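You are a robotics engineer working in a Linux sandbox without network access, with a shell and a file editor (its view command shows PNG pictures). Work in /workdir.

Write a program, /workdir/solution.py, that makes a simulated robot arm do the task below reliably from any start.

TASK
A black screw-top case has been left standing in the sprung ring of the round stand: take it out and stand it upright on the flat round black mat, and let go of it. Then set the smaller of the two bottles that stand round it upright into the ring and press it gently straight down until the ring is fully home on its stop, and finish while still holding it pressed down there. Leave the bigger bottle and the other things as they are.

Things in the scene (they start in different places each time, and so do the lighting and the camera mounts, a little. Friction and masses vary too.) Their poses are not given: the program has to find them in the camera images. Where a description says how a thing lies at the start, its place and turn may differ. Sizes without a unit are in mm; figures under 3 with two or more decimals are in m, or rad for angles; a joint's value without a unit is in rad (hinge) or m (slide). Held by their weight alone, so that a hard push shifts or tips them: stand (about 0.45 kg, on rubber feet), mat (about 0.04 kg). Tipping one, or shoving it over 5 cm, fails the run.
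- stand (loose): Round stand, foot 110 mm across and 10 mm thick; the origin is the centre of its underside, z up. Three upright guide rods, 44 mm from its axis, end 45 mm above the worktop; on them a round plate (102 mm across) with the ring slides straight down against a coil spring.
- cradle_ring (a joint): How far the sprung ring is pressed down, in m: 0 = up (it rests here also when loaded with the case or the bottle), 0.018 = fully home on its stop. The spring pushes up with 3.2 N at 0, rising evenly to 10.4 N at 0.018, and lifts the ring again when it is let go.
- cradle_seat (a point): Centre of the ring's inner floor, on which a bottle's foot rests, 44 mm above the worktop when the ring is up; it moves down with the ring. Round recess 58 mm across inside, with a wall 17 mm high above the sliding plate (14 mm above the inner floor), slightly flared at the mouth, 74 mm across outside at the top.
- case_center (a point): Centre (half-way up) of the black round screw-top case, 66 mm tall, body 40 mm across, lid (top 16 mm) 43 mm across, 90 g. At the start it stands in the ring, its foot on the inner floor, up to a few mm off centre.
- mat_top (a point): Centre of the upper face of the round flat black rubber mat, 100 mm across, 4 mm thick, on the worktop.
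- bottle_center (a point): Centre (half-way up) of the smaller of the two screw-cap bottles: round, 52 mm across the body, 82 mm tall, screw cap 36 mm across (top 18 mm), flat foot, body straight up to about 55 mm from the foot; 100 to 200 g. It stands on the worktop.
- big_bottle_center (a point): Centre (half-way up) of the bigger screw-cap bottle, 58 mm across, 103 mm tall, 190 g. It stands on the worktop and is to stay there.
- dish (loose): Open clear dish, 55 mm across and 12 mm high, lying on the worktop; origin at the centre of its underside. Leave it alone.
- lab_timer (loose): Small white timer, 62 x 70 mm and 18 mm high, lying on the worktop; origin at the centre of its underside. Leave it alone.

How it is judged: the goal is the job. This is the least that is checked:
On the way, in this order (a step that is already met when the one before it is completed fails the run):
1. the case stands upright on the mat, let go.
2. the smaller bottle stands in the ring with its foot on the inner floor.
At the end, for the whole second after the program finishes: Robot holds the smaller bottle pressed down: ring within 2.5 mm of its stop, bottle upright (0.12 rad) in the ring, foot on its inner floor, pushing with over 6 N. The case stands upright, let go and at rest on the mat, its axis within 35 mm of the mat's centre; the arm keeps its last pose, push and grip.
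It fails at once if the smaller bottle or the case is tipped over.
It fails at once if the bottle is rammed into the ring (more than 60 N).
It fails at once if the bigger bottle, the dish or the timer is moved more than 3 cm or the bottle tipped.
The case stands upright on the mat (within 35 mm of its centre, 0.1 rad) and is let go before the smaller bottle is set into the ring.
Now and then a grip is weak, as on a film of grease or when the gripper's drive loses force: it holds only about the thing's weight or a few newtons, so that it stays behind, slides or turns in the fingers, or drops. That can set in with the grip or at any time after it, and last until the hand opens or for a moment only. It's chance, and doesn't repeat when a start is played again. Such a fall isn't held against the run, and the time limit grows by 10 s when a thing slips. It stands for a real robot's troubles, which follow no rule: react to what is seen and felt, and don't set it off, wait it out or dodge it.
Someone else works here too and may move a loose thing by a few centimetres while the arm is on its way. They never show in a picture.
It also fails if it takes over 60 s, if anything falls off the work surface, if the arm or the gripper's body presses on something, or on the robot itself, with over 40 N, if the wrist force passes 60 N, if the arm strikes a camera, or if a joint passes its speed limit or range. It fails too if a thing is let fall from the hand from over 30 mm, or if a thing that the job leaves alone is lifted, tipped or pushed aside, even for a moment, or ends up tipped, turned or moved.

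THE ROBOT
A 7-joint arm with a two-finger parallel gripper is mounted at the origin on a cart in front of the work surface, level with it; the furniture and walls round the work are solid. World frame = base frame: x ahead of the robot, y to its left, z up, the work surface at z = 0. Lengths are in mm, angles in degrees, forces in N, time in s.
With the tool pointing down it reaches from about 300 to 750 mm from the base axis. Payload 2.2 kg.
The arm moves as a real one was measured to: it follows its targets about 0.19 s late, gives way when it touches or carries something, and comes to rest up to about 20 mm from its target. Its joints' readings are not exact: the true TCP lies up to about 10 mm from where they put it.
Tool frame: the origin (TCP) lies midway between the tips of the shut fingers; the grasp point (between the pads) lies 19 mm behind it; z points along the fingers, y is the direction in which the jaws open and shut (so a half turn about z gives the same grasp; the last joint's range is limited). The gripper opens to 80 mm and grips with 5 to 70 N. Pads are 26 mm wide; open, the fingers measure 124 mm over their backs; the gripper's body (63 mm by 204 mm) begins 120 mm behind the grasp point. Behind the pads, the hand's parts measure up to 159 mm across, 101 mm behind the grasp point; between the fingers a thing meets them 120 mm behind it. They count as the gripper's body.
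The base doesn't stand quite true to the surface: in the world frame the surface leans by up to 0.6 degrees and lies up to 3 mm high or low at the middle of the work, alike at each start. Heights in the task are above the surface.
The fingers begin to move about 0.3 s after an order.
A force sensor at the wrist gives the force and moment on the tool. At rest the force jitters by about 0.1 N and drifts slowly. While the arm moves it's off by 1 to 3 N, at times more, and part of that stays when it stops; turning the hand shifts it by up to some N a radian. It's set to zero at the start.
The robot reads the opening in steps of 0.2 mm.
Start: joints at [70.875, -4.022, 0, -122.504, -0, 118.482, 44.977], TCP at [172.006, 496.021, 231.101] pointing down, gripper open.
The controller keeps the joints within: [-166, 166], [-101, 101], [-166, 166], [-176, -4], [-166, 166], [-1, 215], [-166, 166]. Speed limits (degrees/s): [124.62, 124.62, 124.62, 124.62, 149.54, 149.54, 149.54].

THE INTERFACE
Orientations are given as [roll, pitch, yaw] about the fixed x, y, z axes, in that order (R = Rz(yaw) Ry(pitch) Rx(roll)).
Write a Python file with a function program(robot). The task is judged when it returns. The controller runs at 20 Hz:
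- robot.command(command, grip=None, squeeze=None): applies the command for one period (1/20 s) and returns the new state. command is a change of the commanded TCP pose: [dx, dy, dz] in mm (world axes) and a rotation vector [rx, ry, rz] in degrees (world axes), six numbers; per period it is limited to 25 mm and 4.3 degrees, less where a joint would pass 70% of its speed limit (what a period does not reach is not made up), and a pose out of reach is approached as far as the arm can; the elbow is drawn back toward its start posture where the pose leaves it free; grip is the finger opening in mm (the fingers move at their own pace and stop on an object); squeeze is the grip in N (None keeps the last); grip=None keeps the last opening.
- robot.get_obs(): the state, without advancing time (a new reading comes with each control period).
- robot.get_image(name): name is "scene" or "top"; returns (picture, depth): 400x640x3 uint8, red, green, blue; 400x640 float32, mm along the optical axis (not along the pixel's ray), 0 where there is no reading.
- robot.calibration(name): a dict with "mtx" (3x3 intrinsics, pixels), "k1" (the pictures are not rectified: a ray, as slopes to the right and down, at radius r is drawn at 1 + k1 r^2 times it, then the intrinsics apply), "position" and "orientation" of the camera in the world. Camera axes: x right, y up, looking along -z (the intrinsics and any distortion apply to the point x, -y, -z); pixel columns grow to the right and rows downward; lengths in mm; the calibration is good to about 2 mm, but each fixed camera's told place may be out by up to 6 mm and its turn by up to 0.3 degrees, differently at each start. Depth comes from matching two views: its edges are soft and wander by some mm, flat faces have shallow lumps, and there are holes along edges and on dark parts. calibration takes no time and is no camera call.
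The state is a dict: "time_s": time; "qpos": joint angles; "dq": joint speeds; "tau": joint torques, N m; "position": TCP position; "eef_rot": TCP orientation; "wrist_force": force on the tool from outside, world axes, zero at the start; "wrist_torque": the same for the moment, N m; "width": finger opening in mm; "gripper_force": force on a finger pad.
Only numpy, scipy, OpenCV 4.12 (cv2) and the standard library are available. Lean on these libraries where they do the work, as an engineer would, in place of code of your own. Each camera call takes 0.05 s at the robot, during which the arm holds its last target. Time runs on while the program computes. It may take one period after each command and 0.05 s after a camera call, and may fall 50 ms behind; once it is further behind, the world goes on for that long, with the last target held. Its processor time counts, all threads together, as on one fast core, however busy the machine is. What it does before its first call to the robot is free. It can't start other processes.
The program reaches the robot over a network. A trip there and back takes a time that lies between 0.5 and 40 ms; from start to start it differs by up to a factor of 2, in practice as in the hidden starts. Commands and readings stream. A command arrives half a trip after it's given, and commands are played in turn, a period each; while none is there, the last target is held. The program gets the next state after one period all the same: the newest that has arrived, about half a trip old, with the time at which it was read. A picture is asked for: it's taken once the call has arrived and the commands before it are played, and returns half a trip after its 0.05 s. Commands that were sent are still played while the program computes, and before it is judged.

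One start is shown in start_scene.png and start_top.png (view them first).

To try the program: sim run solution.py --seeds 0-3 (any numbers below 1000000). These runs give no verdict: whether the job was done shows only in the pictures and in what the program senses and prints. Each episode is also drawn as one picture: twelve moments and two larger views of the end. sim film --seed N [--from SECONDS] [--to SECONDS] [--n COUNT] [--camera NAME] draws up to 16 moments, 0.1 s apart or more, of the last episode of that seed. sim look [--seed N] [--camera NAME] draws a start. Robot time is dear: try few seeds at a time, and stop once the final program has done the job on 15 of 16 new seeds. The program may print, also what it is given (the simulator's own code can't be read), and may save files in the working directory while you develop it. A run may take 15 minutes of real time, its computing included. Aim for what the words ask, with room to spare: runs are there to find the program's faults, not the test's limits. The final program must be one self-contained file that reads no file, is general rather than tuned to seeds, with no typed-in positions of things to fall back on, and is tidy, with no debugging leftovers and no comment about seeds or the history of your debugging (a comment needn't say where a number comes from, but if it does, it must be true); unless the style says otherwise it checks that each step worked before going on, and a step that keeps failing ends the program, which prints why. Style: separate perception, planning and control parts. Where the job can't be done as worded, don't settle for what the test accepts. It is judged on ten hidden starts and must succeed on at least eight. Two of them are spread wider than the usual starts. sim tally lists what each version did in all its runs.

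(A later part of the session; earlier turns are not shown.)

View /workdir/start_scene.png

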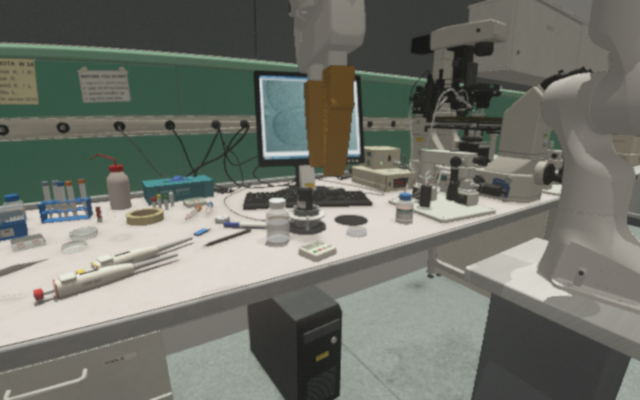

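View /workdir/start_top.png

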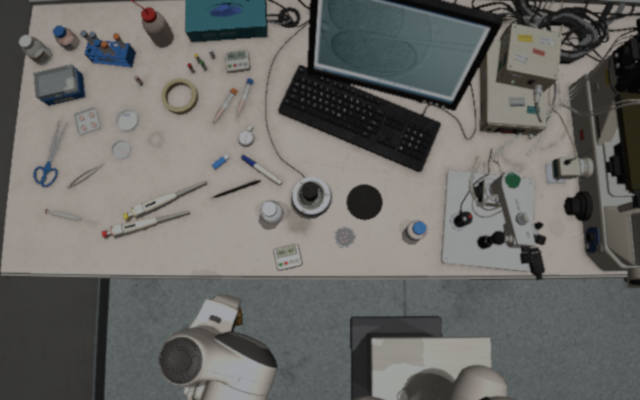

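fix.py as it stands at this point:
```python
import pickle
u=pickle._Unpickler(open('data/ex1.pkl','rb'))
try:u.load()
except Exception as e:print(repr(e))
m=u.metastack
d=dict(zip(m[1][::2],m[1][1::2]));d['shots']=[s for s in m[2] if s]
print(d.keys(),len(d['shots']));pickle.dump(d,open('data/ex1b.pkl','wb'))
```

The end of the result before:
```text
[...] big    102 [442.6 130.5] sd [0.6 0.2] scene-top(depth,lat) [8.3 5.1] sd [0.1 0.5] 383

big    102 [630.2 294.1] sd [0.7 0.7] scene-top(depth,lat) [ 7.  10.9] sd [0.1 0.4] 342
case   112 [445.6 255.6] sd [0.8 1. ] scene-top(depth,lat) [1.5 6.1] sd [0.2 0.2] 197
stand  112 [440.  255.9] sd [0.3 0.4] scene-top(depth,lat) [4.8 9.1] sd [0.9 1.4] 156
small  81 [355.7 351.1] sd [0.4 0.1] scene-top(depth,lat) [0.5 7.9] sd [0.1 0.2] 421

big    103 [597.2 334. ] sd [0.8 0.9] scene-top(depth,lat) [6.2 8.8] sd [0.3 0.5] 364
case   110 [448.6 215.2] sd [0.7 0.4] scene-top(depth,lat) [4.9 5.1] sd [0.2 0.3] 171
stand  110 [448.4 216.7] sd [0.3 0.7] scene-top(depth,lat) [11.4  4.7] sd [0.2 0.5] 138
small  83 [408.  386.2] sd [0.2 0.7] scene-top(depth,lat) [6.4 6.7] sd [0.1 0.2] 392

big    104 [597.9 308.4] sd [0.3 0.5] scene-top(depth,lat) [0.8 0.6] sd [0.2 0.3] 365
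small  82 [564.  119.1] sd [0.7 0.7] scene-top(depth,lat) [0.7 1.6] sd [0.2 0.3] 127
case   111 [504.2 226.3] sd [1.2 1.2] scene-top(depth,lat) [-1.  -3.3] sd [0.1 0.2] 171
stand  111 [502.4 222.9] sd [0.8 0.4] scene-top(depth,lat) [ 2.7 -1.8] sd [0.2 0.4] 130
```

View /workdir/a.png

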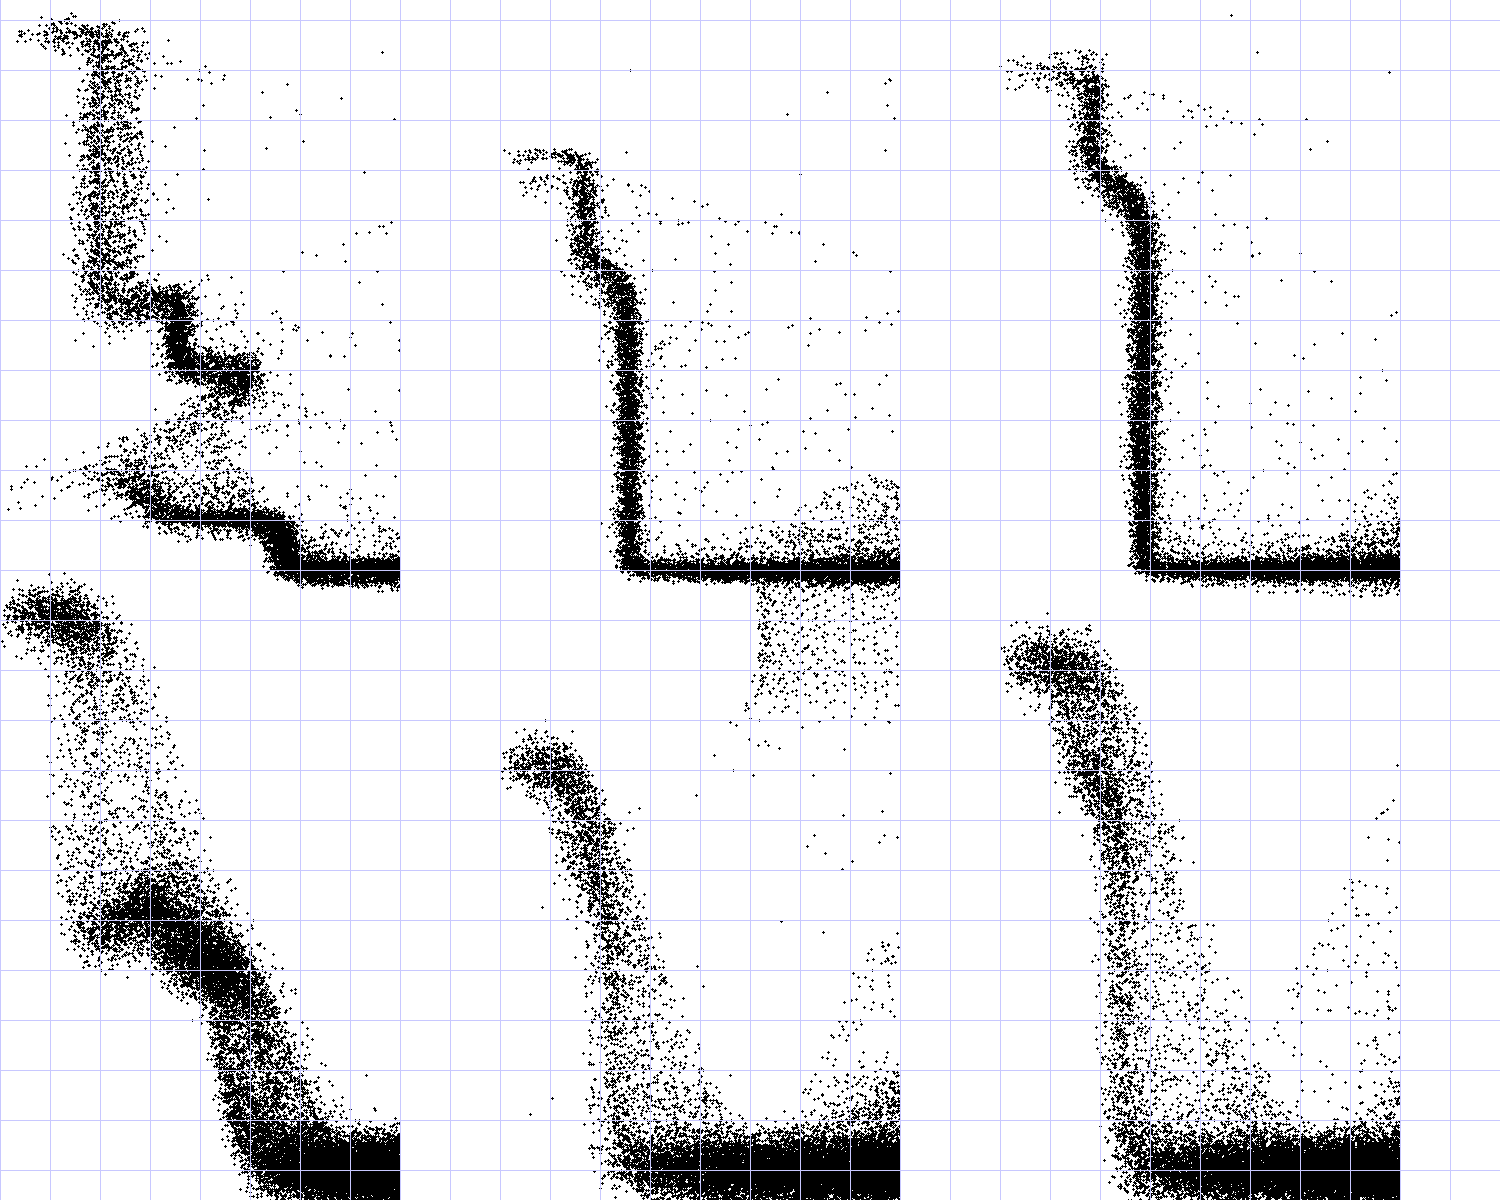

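```bash
cd /workdir; cat > solution.py <<'E'
"""Move the case from the sprung ring to the mat, then press the small bottle home in the ring.

The top camera surveys the bench. The scene camera sees the hand and the things together and
guides every grasp and set-down. The wrist force ends each contact move.

Units are mm, s, N and degrees. Positions are in the bench frame: the world as the scene camera
sees it, levelled so that the worktop is z = 0. A thing's position is the centre of its foot.
"""
from collections import deque, namedtuple

import cv2
import numpy as np
from scipy.optimize import least_squares
from scipy.spatial.transform import Rotation

# ------------------------------------------------------------------------------------------------
# The things and the robot
# ------------------------------------------------------------------------------------------------

PERIOD = 0.05
UP = np.array([0.0, 0.0, 1.0])
REACH = (280.0, 790.0)
FULLY_OPEN = 80.0

MAT_RADIUS, MAT_TOP = 50.0, 4.0
SEAT_HEIGHT, RIM_HEIGHT, RING_TRAVEL = 44.0, 58.0, 18.0
PRESS_FORCE = 17.0          # the spring takes 10.4 N, the stop the rest

HAND_HALF_THICKNESS = 17.5  # at the flat side of the gripper's body
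HAND_LOWER_EDGE = 139.0     # of that side, behind the TCP


class StepFailed(Exception):
    """A step did not work; it may be tried again."""


class Slipped(StepFailed):
    """The thing is no longer held as it was gripped."""


class GiveUp(Exception):
    """The job cannot go on."""


class Shape:
    """An upright solid of revolution, outlined by (radius, height) from its foot to its top."""

    def __init__(self, outline):
        outline = np.array(outline, float)
        self.radius, self.height = outline.max(axis=0)
        self.starts, self.edges = outline[:-1], np.diff(outline, axis=0)
        self.points, self.normals = self.surface(5.0)

    def surface(self, spacing):
        """Evenly spread surface points and their outward normals."""
        points, normals = [], []
        for start, edge in zip(self.starts, self.edges):
            length = np.linalg.norm(edge)
            rings = max(1, round(length / spacing))
            for k in range(rings):
                radius, z = start + edge * (k + 0.5) / rings
                count = max(3, round(2 * np.pi * radius / spacing))
                angle = np.linspace(0, 2 * np.pi, count, endpoint=False) + k
                ring = np.c_[np.cos(angle), np.sin(angle), np.ones(count)]
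                points.append(ring * [radius, radius, z])
                normals.append(ring * [edge[1], edge[1], -edge[0]] / length)
        return np.vstack(points), np.vstack(normals)

    def distance(self, points):
        """Distance to the surface of points given relative to the foot."""
        offset = np.c_[np.hypot(points[:, 0], points[:, 1]), points[:, 2]][:, None] - self.starts
        along = np.clip((offset * self.edges).sum(-1) / (self.edges ** 2).sum(-1), 0, 1)
        return np.linalg.norm(offset - along[..., None] * self.edges, axis=-1).min(axis=1)


STAND_OUTSIDE = [(55, 0), (55, 10), (24, 10), (24, 35), (51, 35), (51, 41), (34, 41), (37, 58)]
LOADED_STAND = Shape(STAND_OUTSIDE + [(21, 58), (21, 110), (0, 110)])
SHAPES = {
    "stand": Shape(STAND_OUTSIDE + [(32, 58), (29, 44), (0, 44)]),
    "case": Shape([(20, 0), (20, 49), (21.5, 50), (21.5, 66), (0, 66)]),
    "bottle": Shape([(26, 0), (26, 55), (18, 64), (18, 82), (0, 82)]),
    "big bottle": Shape([(29, 0), (29, 71), (19, 82), (19, 103), (0, 103)]),
}

# Height of the finger tips above the foot, opening when it is held, grip force.
Grasp = namedtuple("Grasp", "tip_height width squeeze")
GRASPS = {"case": Grasp(33.0, 43.0, 35.0), "bottle": Grasp(26.0, 52.0, 50.0)}


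def flat_distance(a, b):
    return np.linalg.norm(np.asarray(a)[..., :2] - np.asarray(b)[..., :2], axis=-1)


def at_height(position, z):
    return np.array([position[0], position[1], z], float)


def in_reach(points):
    radius = flat_distance(points, [0, 0])
    return (radius > REACH[0]) & (radius < REACH[1])


def pointing_down(yaw):
    return Rotation.from_euler("xyz", [180, 0, yaw], degrees=True)


def grid(*axes):
    return np.stack(np.meshgrid(*axes, indexing="ij"), axis=-1)


def span(half, step):
    return np.arange(-round(half / step), round(half / step) + 1) * float(step)


# ------------------------------------------------------------------------------------------------
# Perception
# ------------------------------------------------------------------------------------------------

class Camera:
    """A fixed colour and depth camera."""

    def __init__(self, robot, name):
        self.robot, self.name = robot, name
        calibration = robot.calibration(name)
        self.matrix, self.k1 = np.array(calibration["mtx"], float), calibration["k1"]
        self.position = np.array(calibration["position"], float)
        turn = Rotation.from_euler("xyz", calibration["orientation"], degrees=True)
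        self.axes = turn.as_matrix() * [1, -1, -1]
        pixels = grid(np.arange(400.0), np.arange(640.0))[..., ::-1].reshape(-1, 1, 2)
        slopes = cv2.undistortPoints(pixels, self.matrix, np.array([self.k1, 0, 0, 0]))
        self.rays = np.dstack([slopes.reshape(400, 640, 2), np.ones((400, 640))])

    def look(self, frames=2):
        """The mean of a few pictures."""
        pictures, depths = zip(*(self.robot.get_image(self.name) for _ in range(frames)))
        readings = np.count_nonzero(depths, axis=0)
        depth = np.where(readings > 0, np.sum(depths, axis=0) / np.maximum(readings, 1), np.nan)
        return View(self, cv2.cvtColor(pictures[-1], cv2.COLOR_RGB2GRAY), depth)

    def project(self, points):
        """Pixel row, pixel column and depth of points."""
        local = (points - self.position) @ self.axes
        slopes = local[..., :2] / local[..., 2:]
        slopes *= 1 + self.k1 * (slopes ** 2).sum(-1, keepdims=True)
        pixel = np.rint(slopes * np.diag(self.matrix)[:2] + self.matrix[:2, 2]).astype(int)
        return np.clip(pixel[..., 1], 0, 399), np.clip(pixel[..., 0], 0, 639), local[..., 2]

    def level(self, points):
        """Correct the camera's pose so that the worktop among these points lies at z = 0."""
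        points = points[np.abs(points[:, 2]) < 25][::3]
        middle = at_height(points.mean(axis=0), 0)
        design = np.c_[points[:, :2] - middle[:2], np.ones(len(points))]
        plane = np.array([0, 0, np.median(points[:, 2])])
        for tolerance in (8, 5, 4, 4):
            on_plane = np.abs(design @ plane - points[:, 2]) < tolerance
            plane = np.linalg.lstsq(design[on_plane], points[on_plane, 2], rcond=None)[0]
        turn = Rotation.from_rotvec([-plane[1], plane[0], 0]).as_matrix()
        self.position = middle + turn @ (self.position - middle - plane[2] * UP)
        self.axes = turn @ self.axes


class View:
    """What one camera saw at one moment. Depth is NaN where there was no reading."""

    def __init__(self, camera, grey, depth):
        self.camera, self.grey, self.depth = camera, grey, depth

    def points(self, window=np.s_[:, :]):
        depth, rays = self.depth[window], self.camera.rays[window]
        known = np.isfinite(depth)
        return self.camera.position + (rays[known] * depth[known, None]) @ self.camera.axes.T

    def points_near(self, centre, radius, low, high):
        """The points in an upright cylinder."""
        corners = at_height(centre, 0) + grid([-radius, radius], [-radius, radius], [low, high])
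        rows, columns, _ = self.camera.project(corners)
        points = self.points(np.s_[rows.min():rows.max() + 1, columns.min():columns.max() + 1])
        return points[(flat_distance(points, centre) < radius)
                      & (points[:, 2] > low) & (points[:, 2] < high)]

    def probe(self, points):
        """How far behind each point the seen surface lies, and how bright it is."""
        rows, columns, depth = self.camera.project(points)
        return self.depth[rows, columns] - depth, self.grey[rows, columns]


class HeightMap:
    """The worktop from above, to search all of it for a shape."""
    CELL, SIZE = 4.0, (220, 440)
    ORIGIN = np.array([0.0, -880.0])

    def __init__(self, view):
        points = view.points()
        points = points[(points[:, 2] > -15) & (points[:, 2] < 150)]
        self.heights, self.known = self._rasterise(points, self.ORIGIN, self.SIZE)
        self.centres = self.ORIGIN + self.CELL * grid(*map(np.arange, self.SIZE))

    def _rasterise(self, points, origin, size):
        cells = np.rint((points[:, :2] - origin) / self.CELL).astype(int)
        inside = ((cells >= 0) & (cells < size)).all(axis=1)
        heights = np.full(size, -np.inf)
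        np.maximum.at(heights, tuple(cells[inside].T), points[inside, 2])
        return np.maximum(heights, 0), np.isfinite(heights).astype(float)

    def misfit(self, shape):
        """RMS height error, at every cell, of the shape standing free there."""
        offsets = span(shape.radius + 14, self.CELL)
        mask = (np.linalg.norm(grid(offsets, offsets), axis=-1) <= offsets[-1]).astype(float)
        model, _ = self._rasterise(shape.surface(2.5)[0], offsets[0], mask.shape)
        model = cv2.GaussianBlur(model, (0, 0), 1.0)

        def correlate(image, kernel):
            return cv2.filter2D(image, -1, kernel * mask, borderType=cv2.BORDER_CONSTANT)

        seen = correlate(self.known, 1.0)
        error = (correlate(self.heights ** 2, 1.0) - 2 * correlate(self.heights, model)
                 + correlate(self.known, model ** 2))
        rms = np.sqrt(np.abs(error) / np.maximum(seen, 1))
        return np.where((seen > 0.65 * mask.sum()) & in_reach(self.centres), rms, np.inf)

    def find(self, shape, unlike=None):
        """Where the shape fits best, and better than the shape `unlike`; None if nowhere."""
        misfit = self.misfit(shape)
        if unlike is not None:
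            misfit[cv2.erode(self.misfit(unlike), np.ones((7, 7))) < misfit] = np.inf
        best = np.unravel_index(misfit.argmin(), self.SIZE)
        return at_height(self.centres[best], 0) if misfit[best] < 16 else None


def fit_shape(view, shape, guess, free_height=False):
    """Refine the position of a shape by a robust fit to the depth points round it."""
    position = np.array(guess, float)
    points = view.points_near(guess, shape.radius + 12, guess[2] + 4, guess[2] + shape.height + 6)
    axes = np.eye(3)[:3 if free_height else 2]
    for gate in (9, 5):
        near = points[shape.distance(points - position) < gate] - position
        if len(near) < 20:
            return None
        position += least_squares(lambda shift: shape.distance(near - shift @ axes),
                                  np.zeros(len(axes)), loss="cauchy", f_scale=2.0,
                                  ftol=1e-3).x @ axes
    return position


def search_shape(view, shape, guess, across, up_down=0, keep_clear=()):
    """Find a shape near a guess by comparing the depth it would show with the depth seen.

    Hidden parts count neither way. keep_clear lists (position, radius) of other things.
    Returns None if too little of the shape is seen.
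    """
    to_camera = view.camera.position - guess
    facing = shape.points[shape.normals @ to_camera > 0.55 * np.linalg.norm(to_camera)]
    places = guess + grid(span(across, 4), span(across, 4), span(up_down, 3)).reshape(-1, 3)
    for position, radius in keep_clear:
        places = places[flat_distance(places, position) > radius + shape.radius - 10]
    if len(places) == 0:
        return None
    behind, _ = view.probe(places[:, None] + facing)
    support = np.nan_to_num(np.clip(1 - (behind / 9) ** 2, 0, 1)).mean(axis=1)
    seen_through = (behind > 20).mean(axis=1)
    best = np.argmax(support - seen_through)
    if support[best] < 0.13 or seen_through[best] > 0.3 * support[best]:
        return None
    return fit_shape(view, shape, places[best], free_height=up_down > 0)


def search_mat(views, guess, across):
    """Find the mat, a dark disc on bright worktop. None if the views do not pin it down."""
    cell = 3.0
    offsets = span(across + MAT_RADIUS + 15, cell)
    cells = at_height(guess, MAT_TOP) + grid(offsets, offsets, [0.0])[:, :, 0]
    dark, bright = np.zeros((2,) + cells.shape[:2], bool)
    for view in views:
        behind, grey = view.probe(cells)
        ray = cells - view.camera.position
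        on_worktop = np.abs(behind * ray[..., 2]) < 9 * np.linalg.norm(ray, axis=-1)
        if on_worktop.any():
            worktop_grey = np.percentile(grey[on_worktop], 80)
            dark |= on_worktop & (grey < 0.40 * worktop_grey)
            bright |= on_worktop & (grey > 0.65 * worktop_grey)
    radius = np.linalg.norm(grid(*[span(MAT_RADIUS + 15, cell)] * 2), axis=-1)
    disc = radius < MAT_RADIUS
    surround = ~disc & (radius < MAT_RADIUS + 15)

    def share(evidence, region):
        return cv2.filter2D(evidence.astype(float), -1, region / disc.sum(),
                            borderType=cv2.BORDER_CONSTANT)

    score = share(dark, disc) - share(bright, disc) - share(dark, surround)
    score[(flat_distance(cells, guess) > across) | ~in_reach(cells)] = -1
    likely = cells[score > score.max() - 0.015]
    if score.max() < 0.2 or np.ptp(likely, axis=0).max() > 15:
        return None
    return at_height(likely.mean(axis=0), 0)


def measure_hand(view, tcp, orientation):
    """How far the hand is seen from the given pose, by the flat side of its body, or None."""
    to_camera = orientation.inv().apply(view.camera.position - tcp)
    if abs(to_camera[0]) < 0.7 * np.linalg.norm(to_camera[:2]):
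        return None
    side = np.sign(to_camera[0])
    points = view.points_near(tcp, 140, tcp[2] + 100, tcp[2] + 200)
    out, across, behind = (orientation.inv().apply(points - tcp) * [side, 1, -1]).T
    edge = HAND_LOWER_EDGE
    for _ in range(2):
        band = (behind > edge + 10) & (behind < edge + 35)
        middle = band & (np.abs(across) < 70) & (np.abs(out - HAND_HALF_THICKNESS) < 30)
        if middle.sum() < 100:
            return None
        face = np.median(out[middle])
        on_face = np.abs(out - face) < 8
        centre = np.mean(np.percentile(across[band & on_face], [2, 5, 95, 98]))
        # Between the fingers the face is evenly covered from its lower edge up to a chosen cut.
        cut = edge + 30
        edge = 2 * behind[on_face & (np.abs(across - centre) < 30) & (behind < cut)].mean() - cut
    return orientation.apply([side * (face - HAND_HALF_THICKNESS), centre, HAND_LOWER_EDGE - edge])


class Bench:
    """Where the things are, kept up to date from both cameras."""
    SEARCH = 56.0   # how far round its last known place a thing is looked for

    def __init__(self, robot):
        self.top, self.scene = Camera(robot, "top"), Camera(robot, "scene")
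        self.places = {}
        self.clutter = self.worktop = None

    def survey(self):
        """Find all things, and bring both cameras into the bench frame."""
        above, side = self.top.look(3), self.scene.look(2)
        for view in (above, side):
            points = view.points()
            view.camera.level(points[in_reach(points) & (points[:, 0] > REACH[0])])
        heights = HeightMap(above)
        places = {"stand": heights.find(LOADED_STAND),
                  "bottle": heights.find(SHAPES["bottle"], unlike=SHAPES["big bottle"]),
                  "big bottle": heights.find(SHAPES["big bottle"], unlike=LOADED_STAND)}
        shifts = []
        for name, place in places.items():
            if place is None:
                raise StepFailed(f"the {name} was not found")
            places[name] = fit_shape(above, SHAPES[name], place)
            seen = search_shape(side, SHAPES[name], place, 28)
            if seen is not None:
                shifts.append(seen - places[name])
        if not shifts:
            raise StepFailed("the two cameras do not show the same things")
        shift = np.median(shifts, axis=0)
        self.top.position += shift
        self.places = {name: place + shift for name, place in places.items()}
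        self.places["case"] = at_height(self.places["stand"], SEAT_HEIGHT)
        self.places["mat"] = search_mat([above], self.places["stand"], 500)
        if self.places["mat"] is None:
            raise StepFailed("the mat was not found")
        self._map_surroundings(above)

    def _map_surroundings(self, above):
        """Keep points of the free worktop, and of all that stands on it but is not tracked."""
        points = above.points()
        points = points[(points[:, 0] > REACH[0]) & (flat_distance(points, [0, 0]) < 950)]
        for name, shape in SHAPES.items():
            points = points[flat_distance(points, self.places[name]) > shape.radius + 15]
        self.worktop = points[np.abs(points[:, 2]) < 5][::10]
        self.clutter = points[points[:, 2] > 9][::2]

    def track(self, name, view):
        """Update a thing's place from a view; False if it is not seen near its last place."""
        others = [(self.places[other], shape.radius) for other, shape in SHAPES.items()
                  if flat_distance(self.places[other], self.places[name]) > shape.radius
                  and other != name]
        seen = search_shape(view, SHAPES[name], self.places[name], self.SEARCH, keep_clear=others)
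        if seen is not None:
            self.places[name] = seen
        return seen is not None

    def track_mat(self, views):
        seen = search_mat(views, self.places["mat"], 1.5 * self.SEARCH)
        if seen is not None:
            self.places["mat"] = seen
        return seen is not None

    def obstacles(self, without):
        """Surface points of everything but the named things."""
        return np.vstack([self.clutter] + [shape.points + self.places[name]
                                           for name, shape in SHAPES.items()
                                           if name not in without])


# ------------------------------------------------------------------------------------------------
# Planning
# ------------------------------------------------------------------------------------------------

def distance_to_segment(points, start, end):
    line = end - start
    along = np.clip((points - start) @ line / max(line @ line, 1e-9), 0, 1)
    return np.linalg.norm(points - start - along[:, None] * line, axis=1)


def choose_yaw(tcp, camera_position, obstacles):
    """The yaw that best shows the hand's flat side to the camera while clearing the obstacles."""
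    facing = np.degrees(np.arctan2(*(tcp - camera_position)[1::-1]))
    bearing = np.degrees(np.arctan2(tcp[1], tcp[0]))
    near = obstacles[(flat_distance(obstacles, tcp) < 180) & (obstacles[:, 2] > tcp[2] - 8)] - tcp
    half_width = np.interp(near[:, 2], [0, 38, 100, 120, 130], [46, 62, 80, 80, 104])
    half_thickness = np.interp(near[:, 2], [120, 130], [13, 35])

    def cost(yaw):
        x, y, _ = np.abs(near @ pointing_down(yaw).as_matrix()).T
        gap = np.maximum(x - half_thickness, y - half_width).min(initial=np.inf)
        return abs(yaw - facing) + 8 * max(0.0, 15 - gap)

    # The last joint stands at about bearing + 45 - yaw.
    return min((yaw for yaw in facing + span(90, 5) if abs(bearing + 45 - yaw) < 155), key=cost)


def passing_height(start, end, obstacles, hang):
    """The lowest TCP height for a level move, with a load hanging `hang` below the TCP."""
    aside = distance_to_segment(obstacles[:, :2], start[:2], end[:2])
    # The open fingers and the body widen upwards, so things further aside may be taller.
    underside = np.interp(aside, [45, 55, 72, 90, 115, 116], [-hang, 0, 38, 130, 130, 1000])
    return max(hang, (obstacles[:, 2] - underside).max()) + 15


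def plan_route(start, end, obstacles, hang):
    """Waypoints that pass over everything on the way but keep a load as low as they can."""
    if flat_distance(start, end) < 15:
        return [end]
    height = passing_height(start, end, obstacles, hang)
    route = [at_height(start, height)] if height > start[2] + 3 else []
    if height > end[2] + 3:
        route.append(at_height(end, height))
    return route + [end]


def arm_outline(tcp):
    """Shoulder, elbow, wrist and hand, roughly, when the tool points down at `tcp`."""
    outward = at_height(tcp, 0) / flat_distance(tcp, [0, 0])
    shoulder, wrist = 333 * UP, tcp + 320 * UP - 88 * outward
    line = wrist - shoulder
    length = np.linalg.norm(line)
    bend = np.arccos(min(1.0, (length ** 2 + 327 ** 2 - 393 ** 2) / (2 * 327 * length)))
    slope = np.arcsin(line[2] / length) + bend
    elbow = shoulder + 327 * (np.cos(slope) * outward + np.sin(slope) * UP)
    return [shoulder, elbow, wrist, tcp + 380 * UP, tcp + 160 * UP]


def plan_lookout(tcp, target, bench, obstacles, hang):
    """A place near `tcp`, over free worktop, where the arm does not hide `target` from above."""
    sight = target + np.linspace(0, 0.7, 30)[:, None] * (bench.top.position - target)
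    options = []
    for place in tcp + grid(span(320, 40), span(320, 40), [0.0]).reshape(-1, 3):
        if (not 340 < flat_distance(place, [0, 0]) < 700
                or flat_distance(bench.worktop, place).min() > 15):
            continue
        place[2] = max(place[2], passing_height(tcp, place, obstacles, hang))
        joints = arm_outline(place)
        gap = min(distance_to_segment(sight, a, b).min() for a, b in zip(joints, joints[1:]))
        cost = flat_distance(place, tcp) + 3 * (place[2] - tcp[2]) + 10 * max(0.0, 140 - gap)
        options.append((cost, place))
    return min(options, key=lambda option: option[0])[1]


# ------------------------------------------------------------------------------------------------
# Control
# ------------------------------------------------------------------------------------------------

class Arm:
    """Follows a reference pose, with integral action against the arm's friction and sag."""
    LAG_PERIODS = 4
    GAIN = 0.13

    def __init__(self, robot):
        self.robot = robot
        self.state = robot.get_obs()
        self.offset = np.zeros(3)   # bench frame minus the arm's own frame
        self.reference, self.reference_turn = self.position, self.orientation
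        self.trail = deque([(self.reference, self.reference_turn)] * (self.LAG_PERIODS + 1),
                           maxlen=self.LAG_PERIODS + 1)
        self.forces = deque([self.state["wrist_force"]], maxlen=4)
        self.zero_force = np.zeros(3)
        self.held_width = None

    @property
    def position(self):
        return self.state["position"] + self.offset

    @property
    def orientation(self):
        return Rotation.from_euler("xyz", self.state["eef_rot"], degrees=True)

    @property
    def force(self):
        return np.mean(list(self.forces)[-2:], axis=0) - self.zero_force

    def tare(self):
        self.zero_force = np.mean(self.forces, axis=0)

    def correct(self, error):
        """Take note that the hand is `error` away from where it was believed to be."""
        self.offset = self.offset + error
        self.reference = self.reference + error

    def step(self, position=None, turn=None, servo=(1, 1, 1), grip=None, squeeze=None):
        """One period. `servo` marks the axes on which the tracking error is worked off."""
        position = self.reference if position is None else position
        turn = self.reference_turn if turn is None else turn
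        due, due_turn = self.trail[0]
        # Along an axis of fast motion the error is mostly lag, and is left alone.
        speed = np.abs(position - self.offset - due) / (len(self.trail) * PERIOD)
        gain = self.GAIN * np.array(servo) / (1 + (speed / 40) ** 2)
        shift = position - self.reference + gain * np.clip(due - self.state["position"], -8, 8)
        twist = (turn * self.reference_turn.inv()).as_rotvec(degrees=True)
        turn_gain = 0.6 * self.GAIN * max(servo) / (1 + twist @ twist)
        twist += turn_gain * (due_turn * self.orientation.inv()).as_rotvec(degrees=True)
        self.state = self.robot.command(np.r_[shift, twist], grip=grip, squeeze=squeeze)
        self.reference, self.reference_turn = position, turn
        self.trail.append((position - self.offset, turn))
        self.forces.append(self.state["wrist_force"])
        if self.held_width is not None and self.state["width"] < self.held_width - 6:
            self.held_width = None
            raise Slipped("it slid out of the grip")

    def glide(self, goal, turn=None, speed=350.0, force_limit=None):
        """Move smoothly along a line. Returns False if the force limit stopped the move."""
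        start, start_turn = self.reference, self.reference_turn
        twist = np.zeros(3) if turn is None else (turn * start_turn.inv()).as_rotvec(degrees=True)
        length = np.linalg.norm(goal - start)
        duration = np.pi / 2 * max(length / speed, np.sqrt(length / 600),
                                   np.linalg.norm(twist) / 80)
        periods = int(duration / PERIOD) + 1
        for k in range(1, periods + 1):
            share = (1 - np.cos(np.pi * k / periods)) / 2
            self.step(start + share * (goal - start),
                      Rotation.from_rotvec(share * twist, degrees=True) * start_turn)
            if force_limit is not None and np.linalg.norm(self.force) > force_limit:
                self.stop()
                return False
        return True

    def stop(self):
        """Pull the reference back to where the arm is."""
        self.trail.extend([(self.state["position"], self.reference_turn)] * self.trail.maxlen)
        self.step(self.position)

    def settle(self, tolerance=1.2, timeout=1.2):
        """Wait until the arm rests at the reference."""
        for k in range(round(timeout / PERIOD)):
            before = self.position
            self.step()
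            if (k >= self.LAG_PERIODS and np.linalg.norm(self.position - before) < 0.25
                    and np.abs(self.position - self.reference).max() < tolerance):
                return

    def _move_fingers(self, opening, squeeze=None):
        widths = []
        for _ in range(36):
            self.step(servo=(0, 0, 0), grip=opening, squeeze=squeeze)
            widths.append(self.state["width"])
            if abs(widths[-1] - opening) < 2 or (len(widths) > 11 and np.ptp(widths[-4:]) < 0.3):
                break
        return widths[-1]

    def grasp(self, grasp):
        """Shut the fingers; True if they stop at the expected opening."""
        width = self._move_fingers(0.0, grasp.squeeze)
        if abs(width - grasp.width) < 5:
            self.held_width = width
        return self.held_width is not None

    def release(self):
        self.held_width = None
        self._move_fingers(FULLY_OPEN)

    def push_down(self, force, lowest, speed):
        """Go down until the push holds at `force`, giving way to side forces.

        Returns False if the TCP gets to the height `lowest` first or the push does not build up.
        """
        steady = 0
        for _ in range(160):
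            felt = self.force
            side = at_height(felt, 0)
            size = np.linalg.norm(side)
            give = side / max(size, 1e-6) * np.clip(0.15 * (size - 1.2), 0, 0.5)
            down = np.clip(0.15 * (force - felt[2]), -speed * PERIOD, speed * PERIOD)
            if felt[2] < 0.5 * force:
                down = speed * PERIOD
            self.step(self.reference + give - down * UP, servo=(size < 2, size < 2, 0))
            steady = steady + 1 if abs(self.force[2] - force) < 0.5 + 0.08 * force else 0
            if steady >= 3:
                return True
            if self.position[2] < lowest:
                break
        self.stop()
        return False


# ------------------------------------------------------------------------------------------------
# The job
# ------------------------------------------------------------------------------------------------

class Job:
    """The steps of the job, each of which checks its own result."""
    ATTEMPTS = 4

    def __init__(self, robot):
        self.arm, self.bench = Arm(robot), Bench(robot)
        self.held = None            # name of the thing in the hand
        self.foot = np.zeros(3)     # its foot, from the TCP

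    def say(self, text):
        print(f"{self.arm.state['time_s']:5.1f} s  {text}")

    def run(self):
        self.attempt("surveying the bench", self.bench.survey)
        self.say(str({k: v.round(1) for k, v in self.bench.places.items()}))  #DBG
        self.attempt("moving the case to the mat", self.move_case)
        self.attempt("pressing the bottle home", self.press_bottle)

    def attempt(self, title, step):
        for _ in range(self.ATTEMPTS):
            try:
                step()
                self.say(f"{title}: done")
                return
            except StepFailed as reason:
                self.say(f"{title}: {reason}")
                if isinstance(reason, Slipped):
                    for _ in range(20): self.arm.step()  #DBG
                    self.bench.scene.look()  #DBG
                    raise GiveUp("slip")  #DBG
        raise GiveUp(f"{title} failed {self.ATTEMPTS} times")

    def travel(self, goal, work_height=None):
        """Take the TCP to `goal`, turned for working there down to `work_height`."""
        obstacles = self.bench.obstacles(without=[self.held])
        turn = None
        if work_height is not None:
            beside = obstacles[flat_distance(obstacles, goal) > 35]
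            turn = pointing_down(choose_yaw(at_height(goal, work_height),
                                            self.bench.scene.position, beside))
        for waypoint in plan_route(self.arm.reference, goal, obstacles, -self.foot[2]):
            over_goal = flat_distance(waypoint, goal) < 1
            self.arm.glide(waypoint, turn if over_goal else None, 300.0 if self.held else 400.0)
        self.arm.settle(tolerance=3.0)

    def look_from_above(self, name):
        """Move the arm out of the way and take a top view of a thing."""
        self.say(f"moving aside to see the {name} from above")
        obstacles = self.bench.obstacles(without=[self.held])
        self.travel(plan_lookout(self.arm.reference, self.bench.places[name], self.bench,
                                 obstacles, -self.foot[2]))
        return self.bench.top.look()

    def sight(self, name):
        """Update the hand's and a thing's place from where the arm is; True if it was seen."""
        view = self.bench.scene.look()
        if self.held:
            self.check_load(view)
        else:
            error = measure_hand(view, self.arm.position, self.arm.orientation)
            if error is not None and np.linalg.norm(error) < 35:
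                self.arm.correct(error)
            self.say(f"hand {None if error is None else error.round(1)} offset {self.arm.offset.round(1)}")  #DBG
        if name == "mat":
            return self.bench.track_mat([view, self.bench.top.look(1)])
        return self.bench.track(name, view)

    def approach(self, name, height, work_height):
        """Bring the TCP, or the load's foot, to `height` over a thing, following it if it moved."""
        seen_from_above = False
        for _ in range(5):
            place = self.bench.places[name]
            self.travel(place + height * UP - self.foot, place[2] + work_height - self.foot[2])
            seen = self.sight(name)
            self.say(f"{name} seen {seen} moved {(self.bench.places[name] - place).round(1)}")  #DBG
            if seen or seen_from_above:
                if flat_distance(self.bench.places[name], place) < 15:
                    return
                self.say(f"the {name} has moved")
                continue
            view = self.look_from_above(name)
            seen_from_above = (self.bench.track_mat([view]) if name == "mat"
                               else self.bench.track(name, view))
        raise StepFailed(f"the {name} could not be located")

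    def line_up(self, name, tolerance):
        """Bring the TCP, or the load's foot, onto a thing's axis."""
        self.arm.glide(at_height(self.bench.places[name] - self.foot, self.arm.reference[2]))
        self.arm.settle(tolerance)
        self.arm.tare()

    def check_load(self, view):
        """Measure where the load sits in the hand."""
        seen = search_shape(view, SHAPES[self.held], self.arm.position + self.foot - 9 * UP, 12, 24)
        self.say(f"load {None if seen is None else (seen - self.arm.position).round(1)} was {self.foot.round(1)}")  #DBG
        if seen is not None:
            self.foot = seen - self.arm.position

    def let_go(self):
        self.arm.release()
        self.held, self.foot = None, np.zeros(3)

    def pick(self, name):
        arm, grasp = self.arm, GRASPS[name]
        self.approach(name, SHAPES[name].height + 25, grasp.tip_height)
        self.line_up(name, 3.0)
        hover = arm.reference
        if arm.glide(self.bench.places[name] + grasp.tip_height * UP, speed=90.0, force_limit=7.0):
            arm.settle(1.5, 0.8)
            if arm.grasp(grasp):
                self.held = name
                self.foot = (self.bench.places[name][2] - arm.position[2]) * UP
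                self.say(f"grasp {arm.state['width']:.1f} F {arm.force.round(1)} err {(arm.position - arm.reference).round(1)}")  #DBG
                return
        self.let_go()
        arm.glide(hover)
        raise StepFailed(f"the fingers missed the {name}")

    def lift(self, foot_height):
        self.arm.glide(at_height(self.arm.reference, foot_height - self.foot[2]), speed=100.0)
        self.arm.settle(tolerance=5.0)
        self.check_load(self.bench.scene.look(1))

    def move_case(self):
        arm, places = self.arm, self.bench.places
        self.pick("case")
        self.bench.track("stand", self.bench.scene.look(1))
        self.lift(RIM_HEIGHT + 15)
        self.approach("mat", MAT_TOP + 18, MAT_TOP)
        self.line_up("mat", 4.0)
        if not arm.push_down(3.0, MAT_TOP - self.foot[2] - 12, speed=22.0):
            raise StepFailed("the case did not come to stand")
        self.say(f"touch {(arm.position + self.foot - places['mat']).round(1)} F {arm.force.round(1)}")  #DBG
        places["case"] = at_height(arm.position + self.foot, MAT_TOP)
        self.let_go()
        arm.glide(at_height(arm.reference, MAT_TOP + SHAPES["case"].height + 25))
        seen = self.bench.track("case", self.bench.scene.look(1))
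        self.say(f"case {seen} {(places['case'] - places['mat']).round(1)}")  #DBG

    def press_bottle(self):
        arm, places = self.arm, self.bench.places
        self.pick("bottle")
        self.lift(18)
        self.approach("stand", RIM_HEIGHT + 13, SEAT_HEIGHT - RING_TRAVEL)
        self.line_up("stand", 1.0)
        self.say(f"lined {(arm.position + self.foot - places['stand']).round(1)}")  #DBG
        home = SEAT_HEIGHT - RING_TRAVEL
        ok = arm.push_down(PRESS_FORCE, home - self.foot[2] - 7, speed=22.0)
        self.say(f"pressed {ok} {(arm.position + self.foot - places['stand']).round(1)} F {arm.force.round(1)} rot {arm.state['eef_rot'].round(1)}")  #DBG
        self.check_load(self.bench.scene.look())


def program(robot):
    job = Job(robot)
    try:
        job.run()
    except GiveUp as reason:
        job.say(f"stopped: {reason}")
E
cat > rec.txt <<'E'

import pickle as _pk, os as _os
_prog=program
class _Rec:
    def __init__(s,r): s.r=r;s.log=[];s.im=[];s.o=r.get_obs()
    def command(s,c,grip=None,squeeze=None):
        s.o=s.r.command(c,grip=grip,squeeze=squeeze);s.log.append((np.array(c),grip,s.o));return s.o
    def get_obs(s): return s.r.get_obs()
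    def calibration(s,n): return s.r.calibration(n)
    def get_image(s,n):
        x=s.r.get_image(n);s.im.append((n,s.o,x));return x
def program(robot):
    r=_Rec(robot)
    try:_prog(r)
    finally:
        cal={n:robot.calibration(n) for n in('top','scene')}
        tag='data/r%d'%(cal['top']['position'][0]*100);print(tag)
        _pk.dump(dict(cal=cal,log=r.log),open(tag+'.pkl','wb'))
        _pk.dump([(n,o,(a,(b*10).astype('u2'))) for n,o,(a,b) in r.im[:50]],open(tag+'_im.pkl','wb'))
E
cat > run.sh <<'E'
cat solution.py rec.txt > dev.py; sim run dev.py --seeds $1
E
cat > t.py <<'E'
import pickle,glob,time,numpy as np,solution as S
np.set_printoptions(suppress=True,linewidth=200,precision=1)
class F:
    def __init__(s,d):s.d=d;s.i=0
    def calibration(s,n):return s.d[n+'_cal']
    def get_image(s,n):s.i+=1;return s.d[n][s.i%len(s.d[n])]
for f in sorted(glob.glob('data/c_*')):
    b=S.Bench(F(pickle.load(open(f,'rb'))));t=time.process_time();b.survey();print(round(time.process_time()-t,2),b.places)
    v=b.scene.look();a=b.top.look();h=S.HeightMap(a)
    for n,sh in (('stand',S.LOADED_STAND),('bottle',S.SHAPES['bottle']),('big bottle',S.SHAPES['big bottle'])):
        m=h.misfit(sh);dd=S.flat_distance(h.centres,b.places[n]);far=np.all([S.flat_distance(h.centres,p)>50 for p in b.places.values()],0)
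        print('  ',n,m[dd<10].min().round(1),m[dd>40].min().round(1),m[far].min().round(1),end='')
    print();P=dict(b.places)
    for view in (v,a):
      for n in P:
        b.places=dict(P);t=time.process_time();ok=b.track_mat([view]) if n=='mat' else b.track(n,view);print('  ',n,ok,(b.places[n]-P[n])[:2],round(time.process_time()-t,2),end='')
      print()
d=pickle.load(open('data/ex1b.pkl','rb'));d.update(d['shots'][0]);b=S.Bench(F(d));b.survey()
for s in d['shots'][4:]:
    d.update(s);o=s['obs'];print([S.measure_hand(b.scene.look(1),o['position'],S.Rotation.from_euler('xyz',o['eef_rot'],degrees=True)) for i in range(3)])
E
OMP_NUM_THREADS=1 python3 t.py
```

```text
0.28 {'stand': array([525.6, 322.7,   0. ]), 'bottle': array([638.6, 247.3,   0. ]), 'big bottle': array([498.7, 454. ,   0. ]), 'case': array([525.6, 322.7,  44. ]), 'mat': array([471.6,  64.7,   0. ])}
   stand 7.4 23.5 28.1   bottle 9.0 16.9 16.9   big bottle 11.7 19.6 24.8
   stand True [-1.5 -0.7] 0.02   bottle False [0. 0.] 0.01   big bottle True [1.8 0.4] 0.02   case True [-2.7 -2.3] 0.01   mat True [-7.5  4.5] 0.0
   stand True [-0.9 -0.5] 0.08   bottle True [0.1 0.1] 0.01   big bottle True [0.1 0.1] 0.01   case True [-3.1 -3.5] 0.01   mat True [0. 0.] 0.0
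0.27 {'stand': array([509.3, 244. ,   0. ]), 'bottle': array([411.1,  47.8,   0. ]), 'big bottle': array([490.8, 429.7,   0. ]), 'case': array([509.3, 244. ,  44. ]), 'mat': array([618.8, 316. ,   0. ])}
   stand 8.5 25.6 29.3   bottle 8.1 16.7 16.7   big bottle 10.9 20.9 25.4
   stand True [-2.4 -0.1] 0.02   bottle True [0.8 0.5] 0.01   big bottle True [ 0.2 -1.7] 0.02   case True [3.  1.5] 0.01   mat True [-9.9 12. ] 0.0
   stand True [-0.9 -0.8] 0.05   bottle True [-0.5  0.3] 0.01   big bottle True [ 0.5 -0.4] 0.01   case True [1.7 1.8] 0.01   mat True [0. 0.] 0.0
0.27 {'stand': array([484. , 296.4,   0. ]), 'bottle': array([557.9, 108.5,   0. ]), 'big bottle': array([481. , 471.3,   0. ]), 'case': array([484. , 296.4,  44. ]), 'mat': array([613. , 276.9,   0. ])}
   stand 6.0 25.2 29.6   bottle 9.0 14.8 14.8   big bottle 10.1 19.7 25.0
   stand True [-2.  -1.1] 0.03   bottle True [-0.5  1.4] 0.01   big bottle True [ 1.8 -1.1] 0.02   case True [-4.1  0. ] 0.01   mat True [-14.4   4.8] 0.0
   stand True [ 0.8 -0.3] 0.07   bottle True [-1.1  1. ] 0.01   big bottle True [-0.5  0.6] 0.01   case True [-6.5 -1.9] 0.01   mat True [0. 0.] 0.0
0.27 {'stand': array([519.5, 281.3,   0. ]), 'bottle': array([483.3, 535.6,   0. ]), 'big bottle': array([633.2, 307.9,   0. ]), 'case': array([519.5, 281.3,  44. ]), 'mat': array([444.5, 117.8,   0. ])}
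   stand 7.8 24.7 29.4   bottle 8.8 16.2 16.2   big bottle 12.0 19.5 25.8
   stand True [-0.3 -0. ] 0.02   bottle True [-0.4 -1.5] 0.02   big bottle True [0.7 1.5] 0.02   case True [2.7 2. ] 0.01   mat True [-7.5  7.5] 0.0
   stand True [-1.2  0.1] 0.05   bottle True [-0.2 -1. ] 0.01   big bottle True [-0.6  0.3] 0.01   case True [-0.9  1.8] 0.01   mat True [-1.5  0. ] 0.0
0.27 {'stand': array([571.9, 176.1,   0. ]), 'bottle': array([608.5, 355. ,   0. ]), 'big bottle': array([448., 129.,   0.]), 'case': array([571.9, 176.1,  44. ]), 'mat': array([507.4, 306.6,   0. ])}
   stand 5.9 23.9 27.8   bottle 8.1 15.9 15.9   big bottle 10.4 22.8 24.6
   stand True [-0.1 -0. ] 0.02   bottle True [-1.3 -0.1] 0.02   big bottle True [4.1 0.6] 0.02   case True [-0.5 -0.7] 0.01   mat True [-7.5  4.5] 0.0
   stand True [-1.3  1.1] 0.06   bottle False [0. 0.] 0.0   big bottle True [-0.3  0.5] 0.01   case True [-3.   0.2] 0.01   mat True [0. 0.] 0.0
0.27 {'stand': array([449. , 260.4,   0. ]), 'bottle': array([360.9, 357.3,   0. ]), 'big bottle': array([641. , 299.6,   0. ]), 'case': array([449. , 260.4,  44. ]), 'mat': array([566. , 147.9,   0. ])}
   stand 8.2 23.7 28.3   bottle 7.4 15.3 15.3   big bottle 11.1 24.0 24.0
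   stand True [-2.5 -2.4] 0.02   bottle True [0.  0.4] 0.02   big bottle True [ 1.5 -0.5] 0.02   case True [ 1.5 -0.3] 0.01   mat False [0. 0.] 0.0
   stand True [-0.5  0.1] 0.05   bottle True [ 0.1 -0.2] 0.01   big bottle True [-0.2 -0.6] 0.01   case False [0. 0.] 0.0   mat True [0.  1.5] 0.0
0.28 {'stand': array([459.1, 214.8,   0. ]), 'bottle': array([415.4, 388.7,   0. ]), 'big bottle': array([608.3, 335.6,   0. ]), 'case': array([459.1, 214.8,  44. ]), 'mat': array([510.1,  78.3,   0. ])}
   stand 6.0 23.4 26.5   bottle 6.6 16.4 16.4   big bottle 11.6 20.7 22.5
   stand True [-0.  -0.2] 0.02   bottle True [ 1.9 -0.3] 0.02   big bottle True [-0.5  2.2] 0.02   case True [-3.3  1.8] 0.01   mat True [-4.5 13.5] 0.0
   stand True [-0.9  0.3] 0.06   bottle True [ 0.  -0.2] 0.01   big bottle True [-0.  1.] 0.01   case True [-6.6  0.1] 0.01   mat True [-1.  1.] 0.0
0.27 {'stand': array([504. , 219.8,   0. ]), 'bottle': array([564.1, 115.4,   0. ]), 'big bottle': array([599.2, 308.9,   0. ]), 'case': array([504. , 219.8,  44. ]), 'mat': array([397.5, 452.3,   0. ])}
   stand 7.1 23.3 28.2   bottle 7.5 16.1 16.1   big bottle 12.9 21.2 23.9
   stand True [-2.3 -0.4] 0.02   bottle True [2. 3.] 0.01   big bottle True [ 0.3 -0.3] 0.02   case True [-2.   4.5] 0.01   mat True [-4.5  1.5] 0.0
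   stand True [0.4 0.7] 0.06   bottle True [-0.  -0.3] 0.01   big bottle True [-0.7  0.7] 0.01   case True [-3.6  6.1] 0.01   mat True [0. 0.] 0.0
[array([-6.2,  0.2, -6.2]), array([-5.7,  0.7, -6. ]), array([-5.7,  0.8, -6.5])]
[array([-7. , -1. , -5.8]), array([-6.7, -0.6, -5.3]), array([-7. , -1.1, -5.9])]
[array([-7.1, -1.5, -1.5]), array([-7.3, -1.3, -0.7]), array([-7.9, -1.7, -1.4])]
[array([-6. ,  2.1, -8.1]), array([-6.1,  1.7, -7.3]), array([-5.8,  2.2, -6.7])]
[array([-6.5, -0.1, -7.5]), array([-6.5, -0.6, -7.5]), array([-6.2,  0.3, -7.6])]
```

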